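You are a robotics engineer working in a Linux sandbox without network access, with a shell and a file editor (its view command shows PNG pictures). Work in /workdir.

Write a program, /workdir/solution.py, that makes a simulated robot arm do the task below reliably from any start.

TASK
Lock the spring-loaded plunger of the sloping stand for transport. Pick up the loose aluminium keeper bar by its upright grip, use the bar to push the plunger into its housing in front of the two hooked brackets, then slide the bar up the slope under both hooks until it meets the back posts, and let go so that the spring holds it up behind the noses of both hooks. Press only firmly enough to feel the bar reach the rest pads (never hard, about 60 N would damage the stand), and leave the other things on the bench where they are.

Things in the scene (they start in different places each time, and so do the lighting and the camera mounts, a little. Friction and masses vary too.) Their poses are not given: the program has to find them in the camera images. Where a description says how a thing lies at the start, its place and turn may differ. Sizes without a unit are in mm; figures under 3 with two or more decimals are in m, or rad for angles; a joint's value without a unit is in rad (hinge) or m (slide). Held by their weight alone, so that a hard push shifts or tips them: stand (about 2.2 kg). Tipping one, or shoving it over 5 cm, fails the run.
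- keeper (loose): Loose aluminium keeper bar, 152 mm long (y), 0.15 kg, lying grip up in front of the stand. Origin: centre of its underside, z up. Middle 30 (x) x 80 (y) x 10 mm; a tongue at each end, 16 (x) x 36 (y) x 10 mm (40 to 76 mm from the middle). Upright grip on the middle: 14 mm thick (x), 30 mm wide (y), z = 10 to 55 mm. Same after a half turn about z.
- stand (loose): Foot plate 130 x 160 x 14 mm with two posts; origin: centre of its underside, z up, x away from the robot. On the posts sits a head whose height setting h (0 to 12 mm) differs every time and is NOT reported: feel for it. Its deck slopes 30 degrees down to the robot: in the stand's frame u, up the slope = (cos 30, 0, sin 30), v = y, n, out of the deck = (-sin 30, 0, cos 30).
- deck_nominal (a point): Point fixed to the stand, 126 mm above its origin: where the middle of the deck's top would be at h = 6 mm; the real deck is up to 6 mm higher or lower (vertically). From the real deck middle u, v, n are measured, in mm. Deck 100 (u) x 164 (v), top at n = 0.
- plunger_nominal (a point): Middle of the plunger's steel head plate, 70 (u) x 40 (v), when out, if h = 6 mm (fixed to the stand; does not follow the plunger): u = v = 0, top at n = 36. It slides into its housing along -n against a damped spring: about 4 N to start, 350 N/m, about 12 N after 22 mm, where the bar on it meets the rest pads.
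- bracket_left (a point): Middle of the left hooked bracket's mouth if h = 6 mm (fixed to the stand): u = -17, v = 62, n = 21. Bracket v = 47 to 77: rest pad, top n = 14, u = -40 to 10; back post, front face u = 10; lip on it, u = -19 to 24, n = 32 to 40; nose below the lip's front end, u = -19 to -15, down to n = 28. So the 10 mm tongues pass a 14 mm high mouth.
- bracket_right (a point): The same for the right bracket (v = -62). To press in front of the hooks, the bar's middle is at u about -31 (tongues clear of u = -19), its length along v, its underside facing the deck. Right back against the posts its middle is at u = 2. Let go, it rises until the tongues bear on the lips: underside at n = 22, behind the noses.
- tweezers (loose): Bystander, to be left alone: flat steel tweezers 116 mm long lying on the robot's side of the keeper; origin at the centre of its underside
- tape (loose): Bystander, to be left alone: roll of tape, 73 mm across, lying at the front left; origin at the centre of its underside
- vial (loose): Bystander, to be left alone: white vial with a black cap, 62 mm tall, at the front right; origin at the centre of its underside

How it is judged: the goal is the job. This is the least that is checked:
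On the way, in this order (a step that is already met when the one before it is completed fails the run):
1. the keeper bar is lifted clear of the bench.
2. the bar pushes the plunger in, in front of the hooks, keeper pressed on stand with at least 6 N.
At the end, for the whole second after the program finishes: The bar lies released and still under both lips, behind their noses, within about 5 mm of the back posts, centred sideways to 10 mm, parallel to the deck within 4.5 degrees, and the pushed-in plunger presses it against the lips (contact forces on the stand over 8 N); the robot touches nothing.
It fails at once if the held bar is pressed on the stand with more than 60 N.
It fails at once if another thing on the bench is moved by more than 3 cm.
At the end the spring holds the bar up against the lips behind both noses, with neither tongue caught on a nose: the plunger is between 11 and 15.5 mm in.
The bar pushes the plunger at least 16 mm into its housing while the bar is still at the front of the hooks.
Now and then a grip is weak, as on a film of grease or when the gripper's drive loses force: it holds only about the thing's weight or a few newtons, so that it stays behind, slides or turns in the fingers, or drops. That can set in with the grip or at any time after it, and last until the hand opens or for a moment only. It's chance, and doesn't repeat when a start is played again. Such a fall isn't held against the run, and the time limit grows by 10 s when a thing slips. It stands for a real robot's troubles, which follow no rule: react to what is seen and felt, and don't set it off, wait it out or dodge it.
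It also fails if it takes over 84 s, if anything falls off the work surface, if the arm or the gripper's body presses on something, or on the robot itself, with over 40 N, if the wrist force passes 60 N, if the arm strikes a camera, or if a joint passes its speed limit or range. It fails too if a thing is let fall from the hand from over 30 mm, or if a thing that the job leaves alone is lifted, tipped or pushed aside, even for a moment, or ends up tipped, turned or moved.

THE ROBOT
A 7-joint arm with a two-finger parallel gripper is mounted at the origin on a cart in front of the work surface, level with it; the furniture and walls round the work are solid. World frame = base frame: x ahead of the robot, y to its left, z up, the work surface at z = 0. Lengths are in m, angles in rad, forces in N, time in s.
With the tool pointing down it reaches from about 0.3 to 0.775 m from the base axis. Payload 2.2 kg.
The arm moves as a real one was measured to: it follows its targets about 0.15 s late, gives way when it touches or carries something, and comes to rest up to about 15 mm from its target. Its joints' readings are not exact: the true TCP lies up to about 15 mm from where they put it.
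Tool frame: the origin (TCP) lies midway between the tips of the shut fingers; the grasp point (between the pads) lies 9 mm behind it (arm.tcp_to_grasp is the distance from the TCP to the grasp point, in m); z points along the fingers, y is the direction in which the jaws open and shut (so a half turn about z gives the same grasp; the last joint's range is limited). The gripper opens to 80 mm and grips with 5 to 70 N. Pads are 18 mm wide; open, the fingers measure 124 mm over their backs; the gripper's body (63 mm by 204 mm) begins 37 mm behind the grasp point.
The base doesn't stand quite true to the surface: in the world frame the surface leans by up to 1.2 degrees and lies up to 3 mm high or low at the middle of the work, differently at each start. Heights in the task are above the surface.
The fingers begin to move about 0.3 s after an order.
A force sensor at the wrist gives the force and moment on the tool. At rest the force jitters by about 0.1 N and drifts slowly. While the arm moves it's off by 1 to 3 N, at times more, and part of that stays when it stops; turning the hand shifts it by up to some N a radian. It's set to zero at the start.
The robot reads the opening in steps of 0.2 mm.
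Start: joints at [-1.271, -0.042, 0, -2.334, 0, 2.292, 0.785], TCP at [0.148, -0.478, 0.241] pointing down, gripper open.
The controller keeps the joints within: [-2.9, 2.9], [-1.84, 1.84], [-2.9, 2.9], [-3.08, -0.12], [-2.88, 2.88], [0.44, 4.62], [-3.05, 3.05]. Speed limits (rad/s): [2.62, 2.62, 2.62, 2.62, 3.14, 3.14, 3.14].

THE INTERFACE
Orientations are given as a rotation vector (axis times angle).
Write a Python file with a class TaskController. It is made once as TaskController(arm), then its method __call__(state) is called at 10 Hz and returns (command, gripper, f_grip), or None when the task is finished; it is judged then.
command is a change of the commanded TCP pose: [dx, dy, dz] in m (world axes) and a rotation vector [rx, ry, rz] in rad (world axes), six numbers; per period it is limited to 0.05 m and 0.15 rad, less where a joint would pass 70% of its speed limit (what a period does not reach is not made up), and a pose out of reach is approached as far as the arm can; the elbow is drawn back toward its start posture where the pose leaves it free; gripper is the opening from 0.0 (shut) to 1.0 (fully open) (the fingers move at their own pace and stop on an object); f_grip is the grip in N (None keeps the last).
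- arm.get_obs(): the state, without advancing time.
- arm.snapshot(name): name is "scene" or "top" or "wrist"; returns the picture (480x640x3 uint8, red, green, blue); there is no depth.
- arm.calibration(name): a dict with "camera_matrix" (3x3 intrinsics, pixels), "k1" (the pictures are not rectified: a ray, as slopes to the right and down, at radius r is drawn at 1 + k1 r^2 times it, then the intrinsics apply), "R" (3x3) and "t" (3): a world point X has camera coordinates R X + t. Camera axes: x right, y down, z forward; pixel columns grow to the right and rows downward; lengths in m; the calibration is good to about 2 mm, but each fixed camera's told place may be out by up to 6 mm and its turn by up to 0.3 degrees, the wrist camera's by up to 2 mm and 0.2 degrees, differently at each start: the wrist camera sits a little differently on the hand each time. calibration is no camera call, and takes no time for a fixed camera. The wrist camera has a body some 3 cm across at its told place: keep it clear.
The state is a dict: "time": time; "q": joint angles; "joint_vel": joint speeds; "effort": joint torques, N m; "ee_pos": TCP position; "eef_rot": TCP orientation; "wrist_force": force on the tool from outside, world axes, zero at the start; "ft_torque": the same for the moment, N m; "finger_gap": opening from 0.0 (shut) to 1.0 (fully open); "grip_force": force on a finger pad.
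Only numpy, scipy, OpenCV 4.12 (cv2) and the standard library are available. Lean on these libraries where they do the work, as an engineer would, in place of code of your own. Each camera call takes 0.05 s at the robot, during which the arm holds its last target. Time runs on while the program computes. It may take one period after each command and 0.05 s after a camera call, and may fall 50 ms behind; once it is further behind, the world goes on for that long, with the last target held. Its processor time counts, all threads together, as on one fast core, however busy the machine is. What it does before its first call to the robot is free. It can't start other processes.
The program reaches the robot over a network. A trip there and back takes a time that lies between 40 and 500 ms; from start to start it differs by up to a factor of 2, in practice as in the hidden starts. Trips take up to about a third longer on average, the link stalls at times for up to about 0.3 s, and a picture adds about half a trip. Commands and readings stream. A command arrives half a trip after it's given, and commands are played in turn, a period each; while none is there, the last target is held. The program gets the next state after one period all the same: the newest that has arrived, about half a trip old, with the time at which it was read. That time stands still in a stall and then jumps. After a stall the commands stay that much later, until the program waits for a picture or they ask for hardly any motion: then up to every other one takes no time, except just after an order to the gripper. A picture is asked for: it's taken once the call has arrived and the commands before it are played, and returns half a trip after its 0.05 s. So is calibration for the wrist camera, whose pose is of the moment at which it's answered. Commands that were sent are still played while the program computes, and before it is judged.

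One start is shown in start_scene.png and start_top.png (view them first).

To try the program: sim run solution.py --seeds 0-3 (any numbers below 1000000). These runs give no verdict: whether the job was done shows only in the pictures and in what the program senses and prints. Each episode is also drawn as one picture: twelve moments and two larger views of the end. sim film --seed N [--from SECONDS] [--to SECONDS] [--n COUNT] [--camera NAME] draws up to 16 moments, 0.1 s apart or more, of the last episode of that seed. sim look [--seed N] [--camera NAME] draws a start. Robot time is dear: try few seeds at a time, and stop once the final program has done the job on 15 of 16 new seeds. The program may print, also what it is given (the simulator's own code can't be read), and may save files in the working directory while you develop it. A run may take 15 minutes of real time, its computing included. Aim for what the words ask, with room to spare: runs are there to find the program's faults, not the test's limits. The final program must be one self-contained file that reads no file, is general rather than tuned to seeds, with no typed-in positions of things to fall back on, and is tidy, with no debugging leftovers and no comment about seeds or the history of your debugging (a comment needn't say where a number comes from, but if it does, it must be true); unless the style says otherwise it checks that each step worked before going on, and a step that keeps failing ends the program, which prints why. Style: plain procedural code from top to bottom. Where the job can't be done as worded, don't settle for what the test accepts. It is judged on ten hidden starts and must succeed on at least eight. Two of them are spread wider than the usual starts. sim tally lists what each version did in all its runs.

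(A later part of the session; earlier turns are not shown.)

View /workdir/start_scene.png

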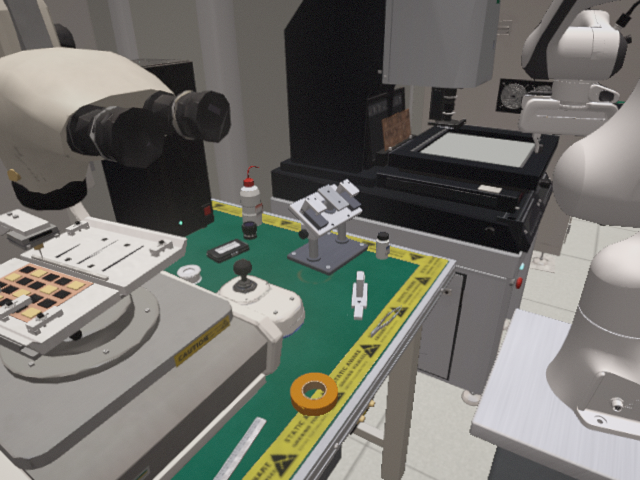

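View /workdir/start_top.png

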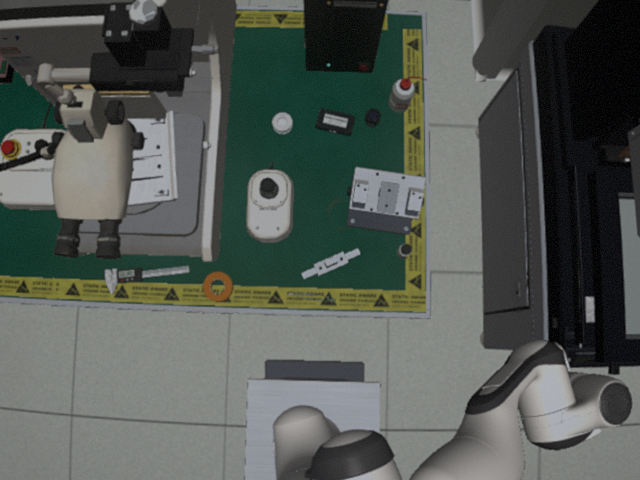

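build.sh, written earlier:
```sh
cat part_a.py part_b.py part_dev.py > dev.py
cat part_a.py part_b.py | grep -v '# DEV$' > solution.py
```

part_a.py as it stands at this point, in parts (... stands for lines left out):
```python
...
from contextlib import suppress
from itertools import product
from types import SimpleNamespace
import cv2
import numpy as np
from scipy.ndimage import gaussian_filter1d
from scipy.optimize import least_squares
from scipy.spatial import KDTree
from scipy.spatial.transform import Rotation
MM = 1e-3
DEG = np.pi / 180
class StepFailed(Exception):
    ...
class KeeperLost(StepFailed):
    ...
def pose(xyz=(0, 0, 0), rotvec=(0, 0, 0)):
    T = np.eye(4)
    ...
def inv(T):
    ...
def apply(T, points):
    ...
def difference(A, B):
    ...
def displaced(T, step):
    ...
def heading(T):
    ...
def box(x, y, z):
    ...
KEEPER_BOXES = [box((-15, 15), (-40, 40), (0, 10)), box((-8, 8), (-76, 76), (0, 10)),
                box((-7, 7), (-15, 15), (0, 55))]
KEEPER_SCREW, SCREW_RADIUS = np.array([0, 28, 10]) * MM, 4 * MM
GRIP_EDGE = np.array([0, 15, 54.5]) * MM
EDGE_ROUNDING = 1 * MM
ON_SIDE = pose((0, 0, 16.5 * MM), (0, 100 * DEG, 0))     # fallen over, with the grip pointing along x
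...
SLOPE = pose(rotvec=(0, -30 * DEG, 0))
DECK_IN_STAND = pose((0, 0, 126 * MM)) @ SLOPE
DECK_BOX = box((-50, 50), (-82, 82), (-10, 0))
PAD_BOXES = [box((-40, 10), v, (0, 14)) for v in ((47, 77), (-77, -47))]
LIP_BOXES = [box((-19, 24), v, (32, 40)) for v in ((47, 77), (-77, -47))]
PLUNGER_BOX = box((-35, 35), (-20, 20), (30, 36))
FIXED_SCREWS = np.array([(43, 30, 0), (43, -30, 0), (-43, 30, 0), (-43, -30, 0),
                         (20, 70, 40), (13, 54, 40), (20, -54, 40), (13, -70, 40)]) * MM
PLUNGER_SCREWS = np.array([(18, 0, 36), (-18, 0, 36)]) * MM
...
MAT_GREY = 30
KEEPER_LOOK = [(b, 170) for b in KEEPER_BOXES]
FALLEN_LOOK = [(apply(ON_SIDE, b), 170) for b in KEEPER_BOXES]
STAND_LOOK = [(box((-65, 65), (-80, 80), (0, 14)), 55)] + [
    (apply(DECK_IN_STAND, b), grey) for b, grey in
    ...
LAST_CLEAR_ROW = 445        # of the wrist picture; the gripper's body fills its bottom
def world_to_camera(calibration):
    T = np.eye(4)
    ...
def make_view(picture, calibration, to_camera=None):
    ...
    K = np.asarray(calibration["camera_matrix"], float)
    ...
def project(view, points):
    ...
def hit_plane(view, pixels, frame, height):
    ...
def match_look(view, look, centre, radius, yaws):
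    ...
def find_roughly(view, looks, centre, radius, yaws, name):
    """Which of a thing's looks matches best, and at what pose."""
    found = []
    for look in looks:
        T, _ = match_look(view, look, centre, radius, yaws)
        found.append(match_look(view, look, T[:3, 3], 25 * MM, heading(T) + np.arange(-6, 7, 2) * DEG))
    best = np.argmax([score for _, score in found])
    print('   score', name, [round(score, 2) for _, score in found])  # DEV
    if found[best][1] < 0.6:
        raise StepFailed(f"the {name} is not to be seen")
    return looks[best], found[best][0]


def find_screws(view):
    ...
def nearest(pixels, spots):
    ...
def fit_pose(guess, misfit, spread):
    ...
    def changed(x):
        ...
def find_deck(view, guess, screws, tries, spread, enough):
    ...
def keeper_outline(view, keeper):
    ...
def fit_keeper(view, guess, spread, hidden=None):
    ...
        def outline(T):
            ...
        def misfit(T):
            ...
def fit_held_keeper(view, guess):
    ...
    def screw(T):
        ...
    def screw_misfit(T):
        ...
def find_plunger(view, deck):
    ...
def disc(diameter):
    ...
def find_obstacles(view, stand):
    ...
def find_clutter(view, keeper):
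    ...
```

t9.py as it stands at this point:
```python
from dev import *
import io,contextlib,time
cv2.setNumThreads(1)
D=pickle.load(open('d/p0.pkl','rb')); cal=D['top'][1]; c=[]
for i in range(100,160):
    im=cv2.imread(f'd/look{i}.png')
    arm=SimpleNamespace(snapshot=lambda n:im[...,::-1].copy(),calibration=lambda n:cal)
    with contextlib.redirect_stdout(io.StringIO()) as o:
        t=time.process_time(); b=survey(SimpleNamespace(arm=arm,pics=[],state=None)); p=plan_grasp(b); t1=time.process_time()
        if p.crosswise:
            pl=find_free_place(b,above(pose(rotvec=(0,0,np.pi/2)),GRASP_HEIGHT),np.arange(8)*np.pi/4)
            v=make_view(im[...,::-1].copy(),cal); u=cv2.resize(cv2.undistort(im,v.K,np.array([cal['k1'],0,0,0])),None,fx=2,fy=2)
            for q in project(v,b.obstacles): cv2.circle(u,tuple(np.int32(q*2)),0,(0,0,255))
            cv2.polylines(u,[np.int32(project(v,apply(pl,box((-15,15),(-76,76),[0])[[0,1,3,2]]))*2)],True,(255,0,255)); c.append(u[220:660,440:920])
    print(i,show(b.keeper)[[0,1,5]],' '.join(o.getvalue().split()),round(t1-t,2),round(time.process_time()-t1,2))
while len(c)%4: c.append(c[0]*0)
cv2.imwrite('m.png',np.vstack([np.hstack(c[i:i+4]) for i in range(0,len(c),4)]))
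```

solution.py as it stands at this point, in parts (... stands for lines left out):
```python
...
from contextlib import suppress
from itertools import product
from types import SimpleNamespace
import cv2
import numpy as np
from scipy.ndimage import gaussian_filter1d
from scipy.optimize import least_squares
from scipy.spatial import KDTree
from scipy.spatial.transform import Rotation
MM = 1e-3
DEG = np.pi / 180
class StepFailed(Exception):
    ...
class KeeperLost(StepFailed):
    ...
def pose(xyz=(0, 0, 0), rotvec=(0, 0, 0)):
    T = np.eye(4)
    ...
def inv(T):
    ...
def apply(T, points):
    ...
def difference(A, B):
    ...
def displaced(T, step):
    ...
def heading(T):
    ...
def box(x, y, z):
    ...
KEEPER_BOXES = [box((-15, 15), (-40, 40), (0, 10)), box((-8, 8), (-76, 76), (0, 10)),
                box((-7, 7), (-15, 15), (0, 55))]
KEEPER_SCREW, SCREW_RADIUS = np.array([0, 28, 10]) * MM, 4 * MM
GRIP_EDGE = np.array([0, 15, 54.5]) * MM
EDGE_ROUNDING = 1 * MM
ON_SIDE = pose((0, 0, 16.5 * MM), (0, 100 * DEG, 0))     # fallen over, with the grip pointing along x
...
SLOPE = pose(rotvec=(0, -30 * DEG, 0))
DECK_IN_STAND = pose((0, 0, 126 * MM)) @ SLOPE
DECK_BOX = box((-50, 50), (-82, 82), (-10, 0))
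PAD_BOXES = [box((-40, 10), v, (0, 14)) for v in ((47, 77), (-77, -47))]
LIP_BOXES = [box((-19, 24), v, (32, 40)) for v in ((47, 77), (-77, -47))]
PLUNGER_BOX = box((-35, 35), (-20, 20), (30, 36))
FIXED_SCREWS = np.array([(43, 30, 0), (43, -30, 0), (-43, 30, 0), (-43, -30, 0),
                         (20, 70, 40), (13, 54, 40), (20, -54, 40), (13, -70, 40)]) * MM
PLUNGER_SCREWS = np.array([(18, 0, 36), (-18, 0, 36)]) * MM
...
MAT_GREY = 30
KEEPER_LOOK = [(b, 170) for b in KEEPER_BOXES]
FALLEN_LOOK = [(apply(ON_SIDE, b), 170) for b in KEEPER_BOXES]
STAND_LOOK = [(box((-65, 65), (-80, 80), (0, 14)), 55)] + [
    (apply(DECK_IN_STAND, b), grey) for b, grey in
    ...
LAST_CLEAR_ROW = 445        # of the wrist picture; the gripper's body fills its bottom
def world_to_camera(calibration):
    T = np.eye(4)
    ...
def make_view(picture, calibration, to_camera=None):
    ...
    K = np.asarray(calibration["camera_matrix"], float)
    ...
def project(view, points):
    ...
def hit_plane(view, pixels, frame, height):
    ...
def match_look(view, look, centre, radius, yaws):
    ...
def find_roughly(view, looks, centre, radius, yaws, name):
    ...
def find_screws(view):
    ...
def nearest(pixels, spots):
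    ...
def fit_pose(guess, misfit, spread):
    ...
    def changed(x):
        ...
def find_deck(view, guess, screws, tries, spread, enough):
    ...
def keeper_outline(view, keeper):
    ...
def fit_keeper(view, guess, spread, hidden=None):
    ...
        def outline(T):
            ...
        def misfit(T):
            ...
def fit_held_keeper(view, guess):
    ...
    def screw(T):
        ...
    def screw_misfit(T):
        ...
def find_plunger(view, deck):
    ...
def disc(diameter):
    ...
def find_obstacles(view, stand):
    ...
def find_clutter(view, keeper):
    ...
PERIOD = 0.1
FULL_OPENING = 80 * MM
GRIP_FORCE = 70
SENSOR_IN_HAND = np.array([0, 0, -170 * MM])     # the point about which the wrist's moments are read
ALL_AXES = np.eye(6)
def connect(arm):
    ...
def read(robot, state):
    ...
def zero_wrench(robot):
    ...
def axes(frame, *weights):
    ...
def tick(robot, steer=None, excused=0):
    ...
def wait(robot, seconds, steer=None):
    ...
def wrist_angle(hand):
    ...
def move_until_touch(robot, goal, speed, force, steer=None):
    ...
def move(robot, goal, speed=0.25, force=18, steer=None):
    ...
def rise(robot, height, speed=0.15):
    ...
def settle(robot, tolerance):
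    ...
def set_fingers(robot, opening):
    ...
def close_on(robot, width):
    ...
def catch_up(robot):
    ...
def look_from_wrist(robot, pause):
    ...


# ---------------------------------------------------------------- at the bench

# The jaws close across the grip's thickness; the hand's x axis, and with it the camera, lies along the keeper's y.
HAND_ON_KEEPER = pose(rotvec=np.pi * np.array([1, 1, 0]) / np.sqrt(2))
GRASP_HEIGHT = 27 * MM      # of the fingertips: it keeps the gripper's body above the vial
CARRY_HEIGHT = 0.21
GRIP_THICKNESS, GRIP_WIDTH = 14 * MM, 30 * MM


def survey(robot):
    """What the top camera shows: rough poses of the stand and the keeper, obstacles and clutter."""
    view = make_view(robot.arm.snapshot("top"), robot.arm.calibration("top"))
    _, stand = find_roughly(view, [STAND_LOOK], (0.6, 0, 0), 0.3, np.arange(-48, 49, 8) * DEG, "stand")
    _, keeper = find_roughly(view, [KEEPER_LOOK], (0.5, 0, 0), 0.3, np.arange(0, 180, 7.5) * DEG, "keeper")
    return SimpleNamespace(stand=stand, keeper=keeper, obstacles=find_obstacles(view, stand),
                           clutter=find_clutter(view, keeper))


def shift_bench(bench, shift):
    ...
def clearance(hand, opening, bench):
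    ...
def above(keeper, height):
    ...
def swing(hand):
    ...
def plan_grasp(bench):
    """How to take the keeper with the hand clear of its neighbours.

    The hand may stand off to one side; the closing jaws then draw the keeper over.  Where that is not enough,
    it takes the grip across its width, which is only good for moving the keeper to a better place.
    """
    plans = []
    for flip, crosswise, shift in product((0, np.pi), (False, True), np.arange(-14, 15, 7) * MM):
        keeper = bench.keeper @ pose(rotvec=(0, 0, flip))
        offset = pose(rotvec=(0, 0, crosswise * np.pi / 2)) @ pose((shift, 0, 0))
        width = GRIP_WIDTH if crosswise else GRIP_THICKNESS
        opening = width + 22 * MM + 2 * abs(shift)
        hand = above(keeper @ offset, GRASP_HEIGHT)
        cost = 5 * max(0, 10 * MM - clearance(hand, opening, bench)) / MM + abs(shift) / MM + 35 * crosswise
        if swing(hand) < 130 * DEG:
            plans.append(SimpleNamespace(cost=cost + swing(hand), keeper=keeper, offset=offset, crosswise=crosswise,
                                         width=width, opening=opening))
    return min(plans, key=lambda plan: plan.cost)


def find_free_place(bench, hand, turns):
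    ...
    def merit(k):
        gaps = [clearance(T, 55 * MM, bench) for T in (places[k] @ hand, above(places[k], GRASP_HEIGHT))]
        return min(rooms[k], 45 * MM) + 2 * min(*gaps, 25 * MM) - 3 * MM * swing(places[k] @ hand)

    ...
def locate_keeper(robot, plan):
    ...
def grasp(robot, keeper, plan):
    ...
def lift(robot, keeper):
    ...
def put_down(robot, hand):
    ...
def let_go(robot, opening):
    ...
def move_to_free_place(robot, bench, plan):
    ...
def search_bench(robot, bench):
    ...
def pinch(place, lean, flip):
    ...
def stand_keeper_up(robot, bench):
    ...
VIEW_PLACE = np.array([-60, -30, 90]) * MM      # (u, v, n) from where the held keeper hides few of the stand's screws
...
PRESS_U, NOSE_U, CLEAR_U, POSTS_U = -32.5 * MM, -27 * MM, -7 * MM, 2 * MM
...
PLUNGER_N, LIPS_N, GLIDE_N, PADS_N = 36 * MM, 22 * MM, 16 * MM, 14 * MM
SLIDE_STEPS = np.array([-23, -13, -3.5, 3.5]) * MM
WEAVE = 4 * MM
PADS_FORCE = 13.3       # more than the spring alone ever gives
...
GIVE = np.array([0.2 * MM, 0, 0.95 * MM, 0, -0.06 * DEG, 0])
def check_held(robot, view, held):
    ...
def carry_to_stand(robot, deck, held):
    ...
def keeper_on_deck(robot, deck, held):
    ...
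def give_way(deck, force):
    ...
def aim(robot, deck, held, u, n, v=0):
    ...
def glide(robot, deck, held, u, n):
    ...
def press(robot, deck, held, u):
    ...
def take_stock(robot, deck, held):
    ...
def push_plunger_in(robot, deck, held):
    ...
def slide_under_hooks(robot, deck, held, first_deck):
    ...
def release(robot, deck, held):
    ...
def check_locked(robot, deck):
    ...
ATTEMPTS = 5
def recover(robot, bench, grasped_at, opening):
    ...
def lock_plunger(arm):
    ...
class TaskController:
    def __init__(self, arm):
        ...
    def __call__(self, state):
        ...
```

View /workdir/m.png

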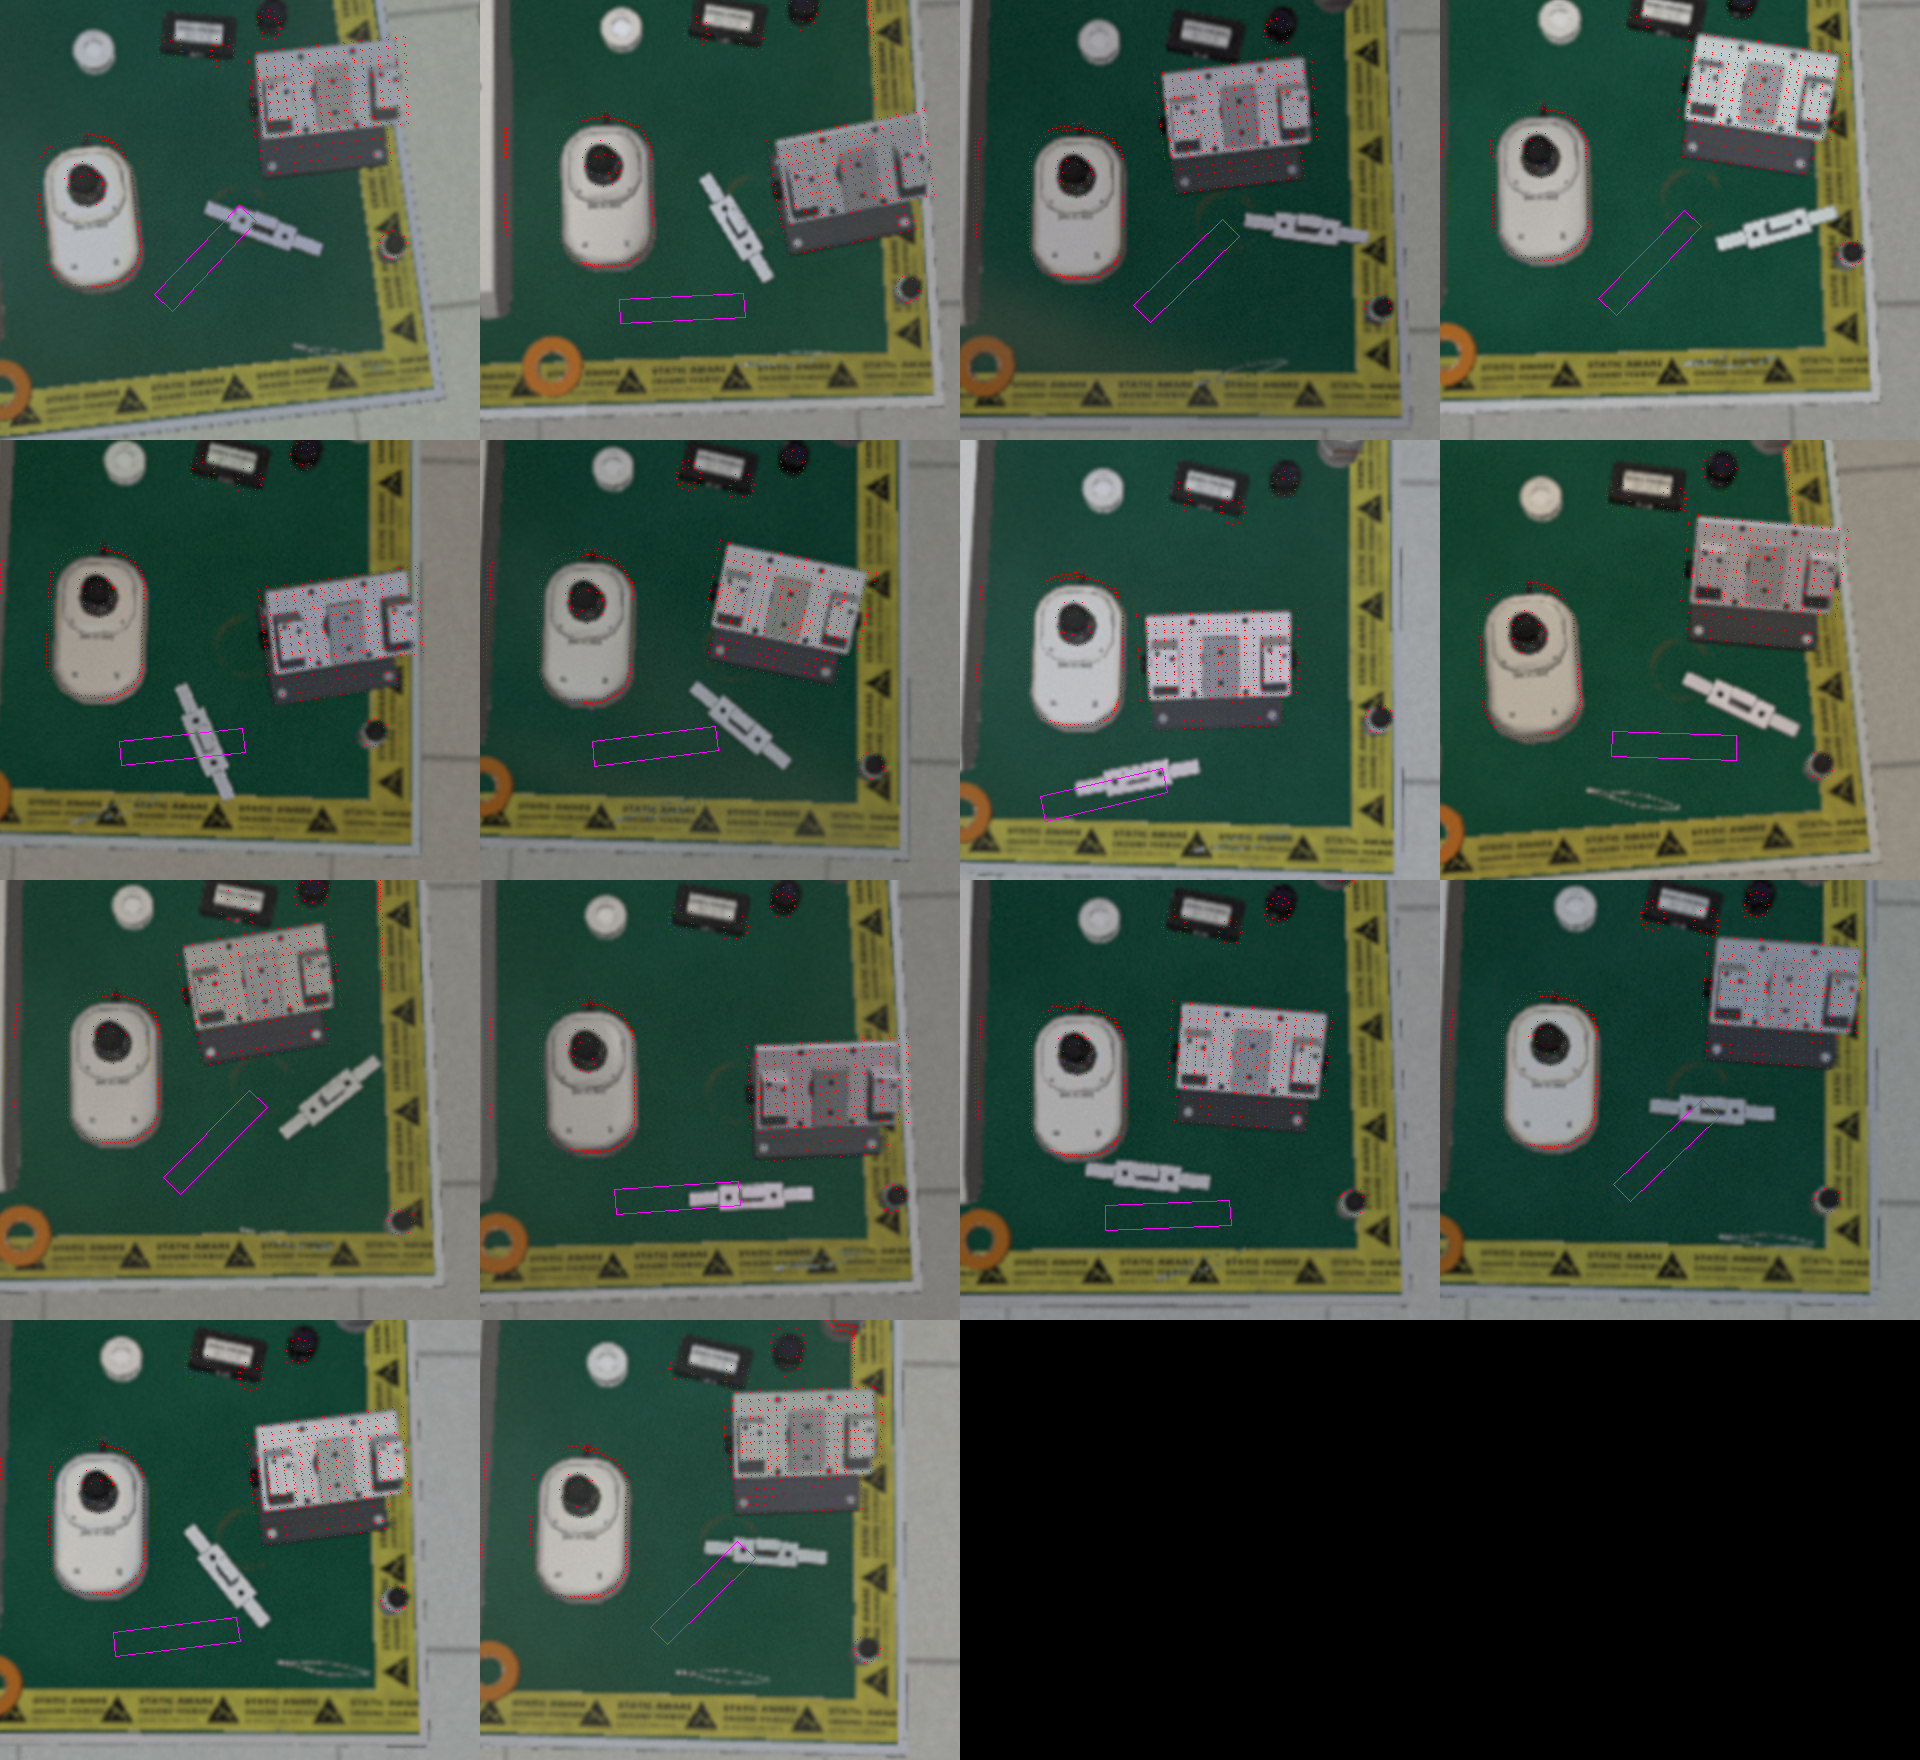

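```bash
cd /workdir; python3 - <<'E'
s=open('part_b.py').read()
s=s.replace("np.arange(-14, 15, 7) * MM","np.arange(-21, 22, 7) * MM").replace("if swing(hand) < 130 * DEG:","if swing(hand) < 130 * DEG and opening < FULL_OPENING + 1 * MM:")
s=s.replace("5 * max(0, 10 * MM - clearance","5 * max(0, 9 * MM - clearance")
s=s.replace("2 * min(*gaps, 25 * MM)","2 * min(*gaps, 18 * MM)")
s=s.replace("[STAND_LOOK], (0.6, 0, 0), 0.3,","[STAND_LOOK], *WORK_AREA,").replace("[KEEPER_LOOK], (0.5, 0, 0), 0.3,","[KEEPER_LOOK], *WORK_AREA,")
s=s.replace("CARRY_HEIGHT = 0.21\n","CARRY_HEIGHT = 0.21\nWORK_AREA = (0.55, 0, 0), 0.28      # middle and half size of the square ahead that the arm reaches\n")
open('part_b.py','w').write(s)
s=open('part_a.py').read()
s=s.replace("if found[best][1] < 0.6:","if found[best][1] < 0.55:")
open('part_a.py','w').write(s)
E
sh build.sh; cat > t10.py <<'E'
from dev import *
import io,contextlib
D=pickle.load(open('d/p0.pkl','rb')); cal=D['top'][1]
for i in (100,102,118,138,146,140,111,121,110):
    v=make_view(cv2.imread(f'd/look{i}.png')[...,::-1].copy(),cal); r=[]
    for look,yaws,bx in ((STAND_LOOK,np.arange(-48,49,8)*DEG,box((-70,70),(-85,85),(0,170))),(KEEPER_LOOK,np.arange(0,180,7.5)*DEG,box((-20,20),(-80,80),(0,55)))):
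        w=SimpleNamespace(**vars(v)); w.white=v.white.copy()
        T,s=match_look(w,look,*WORK_AREA,yaws); cv2.fillConvexPoly(w.white,cv2.convexHull(np.int32(project(v,apply(T,bx)))),25)
        T2,s2=match_look(w,look,*WORK_AREA,yaws); r+=[round(s,2),round(s2,2),T2[:2,3]]
    print(i,r)
E
python3 t10.py; sim run dev.py --seeds 102,146,111,140,121,158 | grep -v -e score -e drawn -e printed
```

```text
100 [0.7, 0.69, array([ 0.27, -0.01]), 0.9, 0.61, array([0.56, 0.2 ])]
102 [0.74, 0.66, array([ 0.6 , -0.17]), 0.93, 0.73, array([0.55, 0.27])]
118 [0.72, 0.72, array([0.27, 0.04]), 0.91, 0.61, array([0.58, 0.18])]
138 [0.69, 0.62, array([0.27, 0.02]), 0.91, 0.6, array([0.58, 0.18])]
146 [0.73, 0.66, array([ 0.56, -0.14]), 0.87, 0.65, array([0.52, 0.28])]
140 [0.79, 0.75, array([0.28, 0.05]), 0.89, 0.61, array([0.6, 0.2])]
111 [0.93, 0.64, array([ 0.27, -0.02]), 0.78, 0.71, array([0.57, 0.28])]
121 [0.89, 0.72, array([0.27, 0.03]), 0.79, 0.63, array([0.58, 0.2 ])]
110 [0.93, 0.68, array([ 0.57, -0.07]), 0.8, 0.66, array([0.58, 0.18])]
seed 102: ran (10.42 s, 1.27 s of it while the program computed)
  peaks (forces smoothed over 0.04 s; joint_speed as a share of its limit): {'wrist_N': 33.15, 'joint_speed': 0.65}
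    lag 0.42
      grasp clearance 12 shift 0  yaw 30
      4.3 keeper [539.7 -41.    2.1   1.1  -0.  -61. ] share 0.98 vs top [ 7.2 -4.5  2.1  1.1 -0.  -1. ]
    Starting again: the hand met something on its way.
       at 5.125
      grasp clearance -4 shift 0 CROSS yaw 100
    Starting again: the hand met something on its way.
       at 8.8667
    Stopped: the hand met something on its way.
    low grip [] [] 0
    saved d/r_d563.pkl end 8.975
seed 146: ran (53.19 s, 1.59 s of it while the program computed)
  peaks (forces smoothed over 0.04 s; joint_speed as a share of its limit): {'wrist_N': 13.76, 'joint_speed': 0.44}
    lag 0.42
      grasp clearance -5 shift 0 CROSS yaw 2
      4.0 keeper [ 433.4  -80.2    5.5    1.6   -0.4 -179.4] share 1.0 vs top [-5.6 10.4  5.5  1.6 -0.4 -1.4]
      6.8 settled [-0.8 -0.1  1.5  0.1 -0.  -0.2]
      free place [ 441.5   33.7 -175.6] room 52 gaps [24, 26]
      grasp clearance 28 shift 0  yaw 94
      17.8 keeper [446.3  30.4   6.1   0.1   0.    4. ] share 0.95 vs top [ 4.5 -3.7  0.6  0.1  0.  -0.4]
      20.6 settled [ 0.7 -1.6  1.3  0.1 -0.4 -0.1]
      23.2 held [ 0.  -0.7 28.4  0.4  0.   0. ] change [ 2.   1.4 -4.1 -0.4] then [-0.   0.4  1.6 -0.3 -0.  -0.1] share 0.88 grip 70
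      27.6 deck [ 547.3 -159.1  131.1   -1.   -29.9    0.5] vs guess [-1.1  3.6  0.1 -1.7  0.1 -1.3] held [-0.1 -0.1 -0.7  0. ]
      34.5 pads [-32.6  -1.1  13.6  -0.1  -0.1  -0.1] [-1.  -1.8 13.3] n 11.6
      35.3 stand [ 1.1  1.3 -0.1] bar [-32.9  -1.8  13.5  -0.   -0.2   0.1] F [-1.4 -1.3 12.3] felt -0.5 pl 13.9 held [-0.1  0.2 -0.5  0.5]
      38.0 stand [ 0.7  0.2 -0.2] bar [-23.9  -3.5  15.1  -0.3   0.2  -0. ] F [-1.8 -0.6 10.2] felt -0.5 pl 14.7 held [-0.1  0.1 -1.2  0.4]
      41.0 stand [-0.  0. -0.] bar [-11.9  -1.3  16.2   0.2   0.    0.1] F [-1.4  0.9  9.8] felt -0.3 pl 16.0 held [-0.1 -0.1 -1.3  0.5]
      43.7 stand [ 0.   0.2 -0. ] bar [-2.2 -3.5 17.7  0.  -0.1 -0. ] F [-1.3 -0.9  9.1] felt -0.1 pl 17.5 held [-0.1 -0.1 -1.3  0.6]
      46.0 stand [1.2 0.2 0. ] bar [ 2.1  0.8 18.1  0.2  0.1 -0. ] F [-3.  -0.9  8.4] felt 0.2 pl 17.9 held [-0.1 -0.3 -1.2  0.2]
      48.0 lips [ 2.1  0.7 22.1  0.1 -0.1 -0. ] [ 0.7 -0.7  0.8]
    Locked: the keeper is 0.0 mm from the posts and 0.8 mm off centre, the plunger 14.2 mm in.
    low grip [] [] 0
    saved d/r_4718.pkl end 51.725
seed 111: ran (47.98 s, 1.77 s of it while the program computed)
  peaks (forces smoothed over 0.04 s; joint_speed as a share of its limit): {'wrist_N': 25.28, 'joint_speed': 0.39}
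    lag 0.45
      grasp clearance 4 shift 0  yaw 80
      4.8 keeper [468.3  65.9   7.   -0.6  -0.  -10.3] share 0.98 vs top [ 7.6  4.7  7.  -0.6 -0.  -0.8]
      7.6 settled [ 0.  -0.8  1.3  0.1  0.2 -0.1]
      10.3 held [ 0.  -0.6 28.2 -0.7  0.   0. ] change [-0.7  1.7  0.  -1.3] then [ 0.9 -0.3  0.6 -1.7  0.1  1.9] share 0.74 grip 69
      14.5 deck [ 552.6 -122.7  139.6   -0.2  -30.6   -8.9] vs guess [ 0.2  3.4  7.6 -0.7 -0.6 -0.7] held [ 0.9 -0.  -0.5  0.2]
      21.7 pads [-32.3  -0.2  10.9   0.   -0.1  -0. ] [-0.3  0.1 12.1] n 9.8
      22.4 stand [-1.1  0.7  0. ] bar [-29.1  -1.1  14.2  -0.3  -0.5   0. ] F [-0.1  1.  11.5] felt 0.1 pl 14.0 held [ 0.9 -0.1 -0.  -0.3]
      24.7 stand [ 0.9  0.3 -0.1] bar [-17.9  -2.1  14.2   0.1  -0.6   0.9] F [-1.9  0.1 13.2] felt 0.3 pl 13.9 held [ 0.9 -0.2 -0.  -0.7]
      26.6 stand [-0.1  0.2  0. ] bar [-9.5 -2.4 15.3  0.4 -0.  -0.3] F [-1.5 -0.9 10.1] felt 0.2 pl 15.1 held [ 0.9 -0.2 -0.1 -0.5]
      29.0 stand [-0.8 -0.2  0. ] bar [-3.7 -0.  16.9  0.1  0.2 -0. ] F [-1.4 -0.   9.7] felt 0.1 pl 16.5 held [ 0.9 -0.2 -0.5 -0.3]
      31.3 stand [ 0.8 -0.2  0.3] bar [ 0.9 -0.2 19.  -0.2  0.4 -0.3] F [-2.9 -0.2  8.2] felt -0.1 pl 18.8 held [ 0.9 -0.   0.1 -0.5]
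      33.2 stand [ 2.8 -0.3  0.6] bar [ 0.9 -0.3 20.1 -0.5  0.1 -0.3] F [-3.  -0.1  9.2] felt -0.1 pl 19.8 held [ 0.9  0.  -0.4  0. ]
      35.1 stand [ 3.3 -0.3  0.6] bar [ 0.9 -0.2 18.8 -0.3 -0.  -0.3] F [-3.1 -0.9  9.4] felt -0.2 pl 18.5 held [ 0.9  0.1 -0.1 -0.3]
      37.0 stand [3.9 0.  0.5] bar [ 1.  -0.2 18.8 -0.1 -0.1 -0.3] F [-3.  -0.9  9. ] felt 0.0 pl 18.5 held [ 0.9 -0.  -0.  -0.6]
      38.9 stand [3.2 0.1 0.5] bar [ 0.9 -0.2 18.6 -0.2  0.1 -0.3] F [-3.4 -1.4  9.2] felt -0.1 pl 18.3 held [ 0.9  0.  -0.3 -0.3]
      40.8 stand [3.1 0.1 0.4] bar [ 0.9 -0.2 18.5 -0.2  0.1 -0.3] F [-3.3 -1.5  9.7] felt -0.0 pl 18.3 held [ 0.9  0.  -0.  -0.6]
      42.7 stand [3.4 0.1 0.4] bar [ 0.9 -0.2 18.5 -0.2  0.2 -0.2] F [-2.8 -1.8 10.8] felt 0.0 pl 18.1 held [ 1.   0.1  0.3 -0.7]
      44.6 stand [ 3.4 -0.   0.4] bar [ 0.9 -0.1 17.7 -0.1  0.3 -0.2] F [-2.8 -2.4 10.5] felt 0.0 pl 17.4 held [ 1.   0.   0.2 -0.9]
      46.5 stand [2.9 0.2 0.4] bar [ 0.9 -0.1 17.7 -0.   0.2 -0.3] F [-3.1 -2.9  9.2] felt -0.1 pl 17.5 held [ 0.9 -0.   0.1 -0.8]
    Stopped: the keeper does not reach the back posts.
    low grip [] [] 0
    saved d/r_2ff8.pkl end 46.475
seed 140: ran (44.93 s, 1.17 s of it while the program computed)
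  peaks (forces smoothed over 0.04 s; joint_speed as a share of its limit): {'wrist_N': 15.31, 'joint_speed': 0.41}
    lag 0.56
      grasp clearance 28 shift 0  yaw 94
      5.6 keeper [417.6 111.4   5.6   0.2  -0.    3.1] share 0.98 vs top [10.  -1.7  5.6  0.2 -0.  -0.4]
      8.5 settled [-0.4 -2.   1.5  0.   0.2 -0.1]
      11.6 held [ 0.   0.  28.4 -0.5  0.   0. ] change [-0.2  1.7 -3.  -0.6] then [ 0.1  0.4  1.3 -0.1 -0.   0.1] share 0.87 grip 70
      16.9 deck [ 581.4 -154.   133.2   -0.6  -30.    11.5] vs guess [-5.4 -4.   5.  -0.8  0.  -0.4] held [-0.1 -0.3 -0.8 -0.4]
      23.6 pads [-31.6  -1.   13.8  -0.2  -0.1   0.5] [ 0.4  0.8 13.5] n 13.4
      24.6 stand [0.6 0.2 0.1] bar [-32.1  -1.2  13.7  -0.1  -0.3   0.1] F [-1.   1.4 14.1] felt -0.2 pl 13.7 held [-0.1 -0.1 -0.4 -0.4]
      27.8 stand [ 0.2  0.3 -0. ] bar [-23.6  -4.6  15.3  -0.5   0.3  -0. ] F [-2.  -0.5  9.8] felt -0.5 pl 15.3 held [-0.1 -0.1 -0.8 -0.1]
      31.3 stand [ 0.2 -0.2 -0.1] bar [-12.7  -3.3  16.8  -0.1   0.1   0.1] F [-1.2  1.   9.6] felt -0.2 pl 16.2 held [-0.1 -0.1 -0.8 -0.4]
      34.4 stand [-0.1  0.2 -0. ] bar [-2.8 -6.6 16.   0.1 -0.  -0. ] F [-2.1 -1.1  9.8] felt -0.0 pl 15.8 held [-0.2 -0.4 -1.2 -0.1]
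      37.1 stand [1.7 0.6 0. ] bar [ 2.2 -0.7 16.4  0.3  0.  -0.1] F [-2.6 -2.7  9.1] felt 0.3 pl 16.1 held [-0.2 -0.5 -1.  -0.4]
      39.3 lips [ 3.  -0.7 21.6  0.1 -0.2 -0.1] [ 1.  -2.   3.1]
    Locked: the keeper is 0.1 mm from the posts and 0.6 mm off centre, the plunger 14.4 mm in.
    low grip [] [] 0
    saved d/r_cc85.pkl end 43.4083
seed 121: ran (13.95 s, 0.62 s of it while the program computed)
  peaks (forces smoothed over 0.04 s; joint_speed as a share of its limit): {'wrist_N': 43.52, 'joint_speed': 0.4}
    lag 0.42
      grasp clearance 4 shift 0  yaw 88
      4.9 keeper [476.8  58.9   7.7   0.7   0.   -3.2] share 0.97 vs top [11.6  4.3  7.7  0.7  0.  -1.2]
      7.7 settled [ 0.2  0.2  1.3  0.1  0.2 -0.1]
      10.4 held [-0.  -0.8 28.1 -0.6  0.   0. ] change [ 0.3  1.1 -2.7 -1.3] then [ 0.4  0.4  1.5 -0.6  0.2  1.1] share 0.82 grip 70
    Starting again: the hand met something on its way.
       at 11.025
    Stopped: the hand met something on its way.
    low grip [] [] 0
    saved d/r_478d.pkl end 12.4167
seed 158: ran (62.55 s, 1.35 s of it while the program computed)
  peaks (forces smoothed over 0.04 s; joint_speed as a share of its limit): {'wrist_N': 13.56, 'joint_speed': 0.47}
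    lag 0.47
      grasp clearance 35 shift 0 CROSS yaw 176
      7.2 keeper [ 558.1 -110.     6.5   -1.5   -0.8   -4.5] share 1.0 vs top [10.6  0.7  6.5 -1.5 -0.8 -1. ]
      10.1 settled [ 1.9  0.9  0.9 -0.6  0.2 -0.1]
      free place [ 484.9    2.1 -134.8] room 55 gaps [44, 20]
      grasp clearance 28 shift 0  yaw 135
      23.3 keeper [494.1  -1.6   7.9  -0.1   0.   45. ] share 0.97 vs top [ 3.9 -9.1  1.3 -0.1  0.  -0.3]
      27.6 settled [ 2.  -1.7 -0.1  0.4  0.3  0.6]
      30.5 held [ 0.  -1.8 26.1 -0.4  0.   0. ] change [ 1.1  1.5 -2.8 -0.7] then [-0.   0.3  1.2 -0.4  0.1  0. ] share 0.88 grip 70
      35.1 deck [ 675.2 -142.3  132.    -0.9  -30.     3.1] vs guess [-0.4  2.7 -0.3 -1.3 -0.  -0.8] held [-0.  -0.2 -0.5  0.1]
      42.7 pads [-31.3  -0.9  12.5  -0.2  -0.1   0.1] [-0.2  1.1 13.8] n 8.6
      43.6 stand [2.5 0.7 0.4] bar [-31.8  -1.9  13.5  -0.3  -0.3  -0.5] F [-0.9  1.4 11.9] felt 0.1 pl 13.7 held [-0.1 -0.2 -0.6  0.3]
      46.5 stand [ 0.1  0.2 -0. ] bar [-19.9  -3.5  17.7  -0.1  -0.5  -0. ] F [-1.  -0.7  9.3] felt 0.2 pl 17.2 held [-0.1 -0.2 -0.8 -0.1]
      49.1 stand [-0.1 -0.1 -0. ] bar [-11.5  -0.9  15.6   0.1   0.1   0.1] F [-0.6  1.1 10. ] felt 0.0 pl 15.4 held [-0.  -0.3 -0.8 -0.2]
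      52.0 stand [ 0.   0.1 -0. ] bar [-2.4 -3.6 16.4 -0.  -0.  -0.1] F [-1.3 -0.5  9.7] felt 0.1 pl 16.2 held [-0.  -0.3 -0.8 -0.1]
      54.6 stand [2.2 0.6 0.1] bar [ 2.  -0.7 17.6 -0.1  0.1 -0. ] F [-1.5 -1.6  8.9] felt -0.0 pl 17.4 held [-0.  -0.3 -1.   0.1]
      56.6 lips [ 3.5 -0.8 21.3 -0.2 -0.1  0.1] [ 0.6 -1.5  2.4]
    Locked: the keeper is 0.0 mm from the posts and 0.5 mm off centre, the plunger 14.2 mm in.
    low grip [] [] 0
    saved d/r_1cc6.pkl end 61.0417
6 run
```

```bash
cd /workdir; cat > t11.py <<'E'
from dev import *
log,pics,notes=pickle.load(open('d/r_d563.pkl','rb')); v=make_view(pics[0][0],{**pics[0][1],'k1':0})
print(show(find_roughly(v,[STAND_LOOK],*WORK_AREA,np.arange(-48,49,8)*DEG,'s')[1]))
for f,a,b in (('478d',9,13),('2ff8',9,12.5)):
    log,pics,notes=pickle.load(open(f'd/r_{f}.pkl','rb'))
    for l in log[::2]:
        if a<l[0]['time']<b: print(round(l[0]['time'],1),show(l[1])[:3],l[0]['ee_pos']*1e3,l[5].round(1),(l[3]*1e3)[:3])
E
python3 t11.py
cat > t10.py <<'E'
from dev import *
D=pickle.load(open('d/p0.pkl','rb')); cal=D['top'][1]; R=[]
for i in range(100,160):
    v=make_view(cv2.imread(f'd/look{i}.png')[...,::-1].copy(),cal); r=[]
    coloured=cv2.morphologyEx(np.uint8(v.mat|(v.bright>1.7*v.white+20)),cv2.MORPH_OPEN,disc(3))
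    coloured=cv2.morphologyEx(coloured,cv2.MORPH_CLOSE,disc(9))
    on=np.zeros_like(coloured); cv2.fillConvexPoly(on,cv2.convexHull(max(cv2.findContours(coloured,cv2.RETR_EXTERNAL,cv2.CHAIN_APPROX_SIMPLE)[0],key=cv2.contourArea)),1)
    W=np.where(on,v.white,np.float32(MAT_GREY))
    if i==102: cv2.imwrite('m.png',np.hstack([W,cv2.morphologyEx(W,cv2.MORPH_TOPHAT,disc(23))]))
    for look,yaws,bx,img in ((STAND_LOOK,np.arange(-48,49,8)*DEG,box((-70,70),(-100,100),(0,200)),W),(KEEPER_LOOK,np.arange(0,180,7.5)*DEG,box((-20,20),(-80,80),(0,55)),cv2.morphologyEx(W,cv2.MORPH_TOPHAT,disc(23))+np.random.rand(480,640).astype('f'))):
        w=SimpleNamespace(**vars(v)); w.white=img.copy()
        T,s=match_look(w,look,*WORK_AREA,yaws); cv2.fillConvexPoly(w.white,cv2.convexHull(np.int32(project(v,apply(T,bx)))),25 if look is STAND_LOOK else 0)
        T2,s2=match_look(w,look,*WORK_AREA,yaws); r+=[s,s2,*T[:2,3],heading(T)/DEG,*T2[:2,3]]
    R.append(r)
    if r[0]-r[1]<.25 or r[7]-r[8]<.17: print(i,np.array(r))
print(np.min(R,0),np.max(R,0))
E
python3 t10.py
```

View /workdir/m.png

```text
   score s [0.73]
[270.   0.   0.   0.   0.   0.]
9.1 [476.8  58.6  47.2] [476.68  57.72  35.76] [-2.5 -0.2  5.7] [ 4.85 -0.02  0.  ]
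9.3 [476.8  58.6  57.8] [476.77  57.71  35.82] [-2.5 -0.1  4.2] [ 4.85 -0.02  0.  ]
9.5 [476.8  58.6  59.7] [477.03  57.87  36.23] [-1.3 -0.  -6. ] [ 4.85 -0.02  0.  ]
9.7 [476.8  58.6  59.7] [477.37  58.12  36.84] [ -2.7  -0.  -11.8] [ 4.85 -0.02  0.  ]
9.9 [476.8  58.6  59.7] [477.28  58.3   37.3 ] [ -1.5   0.4 -15.4] [ 4.85 -0.02  0.  ]
10.5 [476.8  58.6  69.6] [477.22  58.34  37.36] [ -1.5   0.2 -15.3] [ 4.85 -0.02  0.  ]
10.7 [476.8  58.6  95.1] [477.22  58.34  37.36] [ -1.6   0.1 -15.2] [ 4.85 -0.02  0.  ]
10.9 [476.8  58.6 129. ] [477.07  58.77  38.44] [  2.3   1.  -26.5] [ 4.85 -0.02  0.  ]
11.1 [476.6  59.7  41.4] [476.61  59.69  41.41] [  1.7   2.2 -12.2] [ 4.85 -0.02  0.  ]
11.3 [476.6  59.7  41.4] [486.46  58.77  93.8 ] [-1.1  0.2 33.1] [ 4.85 -0.02  0.  ]
11.5 [476.6  59.7  41.4] [479.63  58.16 106.28] [-2.3 -2.6 37.9] [ 4.85 -0.02  0.  ]
11.7 [476.6  59.7  41.4] [468.44  59.2   33.78] [-1.7 -1.4 29.6] [ 4.85 -0.02  0.  ]
11.9 [476.6  59.7  41.4] [481.7   60.    33.93] [-1.9 -1.3 34.6] [ 4.85 -0.02  0.  ]
12.1 [476.6  59.7  41.4] [483.91  60.6   37.61] [-3.2 -1.7 33.5] [ 4.85 -0.02  0.  ]
12.3 [476.6  59.7  48.5] [483.82  60.61  37.56] [-3.1 -1.6 33.7] [ 4.85 -0.02  0.  ]
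9.2 [468.3  66.2  57.1] [469.56  65.43  35.24] [-2.6 -0.9  2.8] [ 5.64  0.34 -0.01]
9.4 [468.3  66.2  59. ] [469.85  65.65  35.74] [-2.7 -0.8 -6.3] [ 5.64  0.34 -0.01]
9.6 [468.3  66.2  59. ] [470.05  66.08  36.75] [ -2.1  -0.3 -14.5] [ 5.64  0.34 -0.01]
9.8 [468.3  66.2  59. ] [469.97  66.2   37.01] [ -1.8  -0.2 -15. ] [ 5.64  0.34 -0.01]
10.4 [468.3  66.2  68.9] [469.9   66.26  37.09] [ -2.   -0.3 -14.9] [ 5.64  0.34 -0.01]
10.6 [468.3  66.2  94.3] [469.91  66.27  37.14] [ -1.8   0.  -15.8] [ 5.64  0.34 -0.01]
10.8 [468.3  66.2 128.3] [469.23  66.63  38.41] [  0.7   1.7 -26.3] [ 5.64  0.34 -0.01]
11.0 [468.3  66.2 163.9] [472.27  65.56  66.28] [-7.3 -3.6 -2.8] [ 5.64  0.34 -0.01]
11.2 [468.3  66.2 194.4] [484.29  66.35 119.1 ] [ 0.4 -0.6 -0. ] [ 5.64  0.34 -0.01]
11.4 [468.3  66.2 212.9] [482.28  66.26 155.06] [ 0.2 -0.1 -1.4] [ 5.64  0.34 -0.01]
11.6 [468.1  64.3 215.5] [479.52  65.49 180.96] [ 0.6 -0.6 -0.1] [ 5.64  0.34 -0.01]
11.8 [466.4  50.7 214.8] [477.51  65.24 206.26] [ 0.1 -0.4 -0.7] [ 5.64  0.34 -0.01]
12.0 [463.3  26.6 213.7] [476.35  64.99 212.46] [-0.   0.3 -1.7] [ 5.64  0.34 -0.01]
12.2 [459.4  -4.4 212.2] [475.18  56.68 210.7 ] [ 0.7  2.  -1. ] [ 5.64  0.34 -0.01]
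12.4 [455.1 -38.8 210.6] [473.4   36.31 208.05] [ 0.4  0.3 -1.2] [ 5.64  0.34 -0.01]
100 [  0.78   0.55   0.69  -0.12   8.     0.53   0.13   0.9    0.57   0.55  -0.05 157.5    0.58   0.2 ]
104 [  0.91   0.58   0.64  -0.12  -8.     0.55   0.1    0.91   0.75   0.49  -0.05 165.     0.56   0.28]
105 [  0.92   0.56   0.66  -0.12   8.     0.55   0.1    0.89   0.75   0.43  -0.16 142.5    0.56   0.28]
111 [  0.93   0.63   0.55  -0.13  -8.     0.52  -0.11   0.92   0.75   0.46   0.06 172.5    0.57   0.28]
112 [  0.9    0.58   0.65  -0.1  -16.     0.61  -0.07   0.93   0.77   0.45   0.04  60.     0.57   0.27]
117 [  0.86   0.58   0.67  -0.17 -16.     0.55   0.09   0.9    0.73   0.48  -0.04  52.5    0.6    0.27]
124 [  0.8    0.55   0.65  -0.17  -8.     0.52   0.1    0.93   0.76   0.52  -0.02 105.     0.53   0.27]
125 [  0.94   0.55   0.68  -0.07   8.     0.56   0.1    0.92   0.77   0.51  -0.03 135.     0.6    0.27]
131 [ 0.93  0.62  0.66 -0.06  8.    0.61 -0.04  0.89  0.77  0.47  0.03 30.    0.58  0.28]
138 [ 0.8   0.57  0.6  -0.14  8.    0.54  0.11  0.91  0.59  0.51 -0.01 75.    0.67 -0.15]
139 [ 0.9   0.56  0.54 -0.04  0.    0.53  0.11  0.88  0.75  0.42  0.06  7.5   0.71  0.28]
148 [ 0.9   0.57  0.66 -0.11  8.    0.56  0.1   0.88  0.77  0.51 -0.07 30.    0.57  0.27]
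150 [  0.9    0.63   0.6   -0.07  -8.     0.56  -0.05   0.92   0.76   0.47   0.04 172.5    0.56   0.28]
151 [  0.89   0.58   0.71  -0.14  16.     0.56   0.1    0.9    0.76   0.56  -0.07 135.     0.6    0.28]
[  0.78   0.52   0.54  -0.17 -16.     0.5   -0.11   0.86   0.55   0.41  -0.17   0.     0.36  -0.2 ] [  0.94   0.64   0.71  -0.03  16.     0.62   0.15   0.95   0.77   0.57   0.15 172.5    0.82   0.28]
[ WARN:0@3.186] global loadsave.cpp:1063 imwrite_ Unsupported depth image for selected encoder is fallbacked to CV_8U.
```

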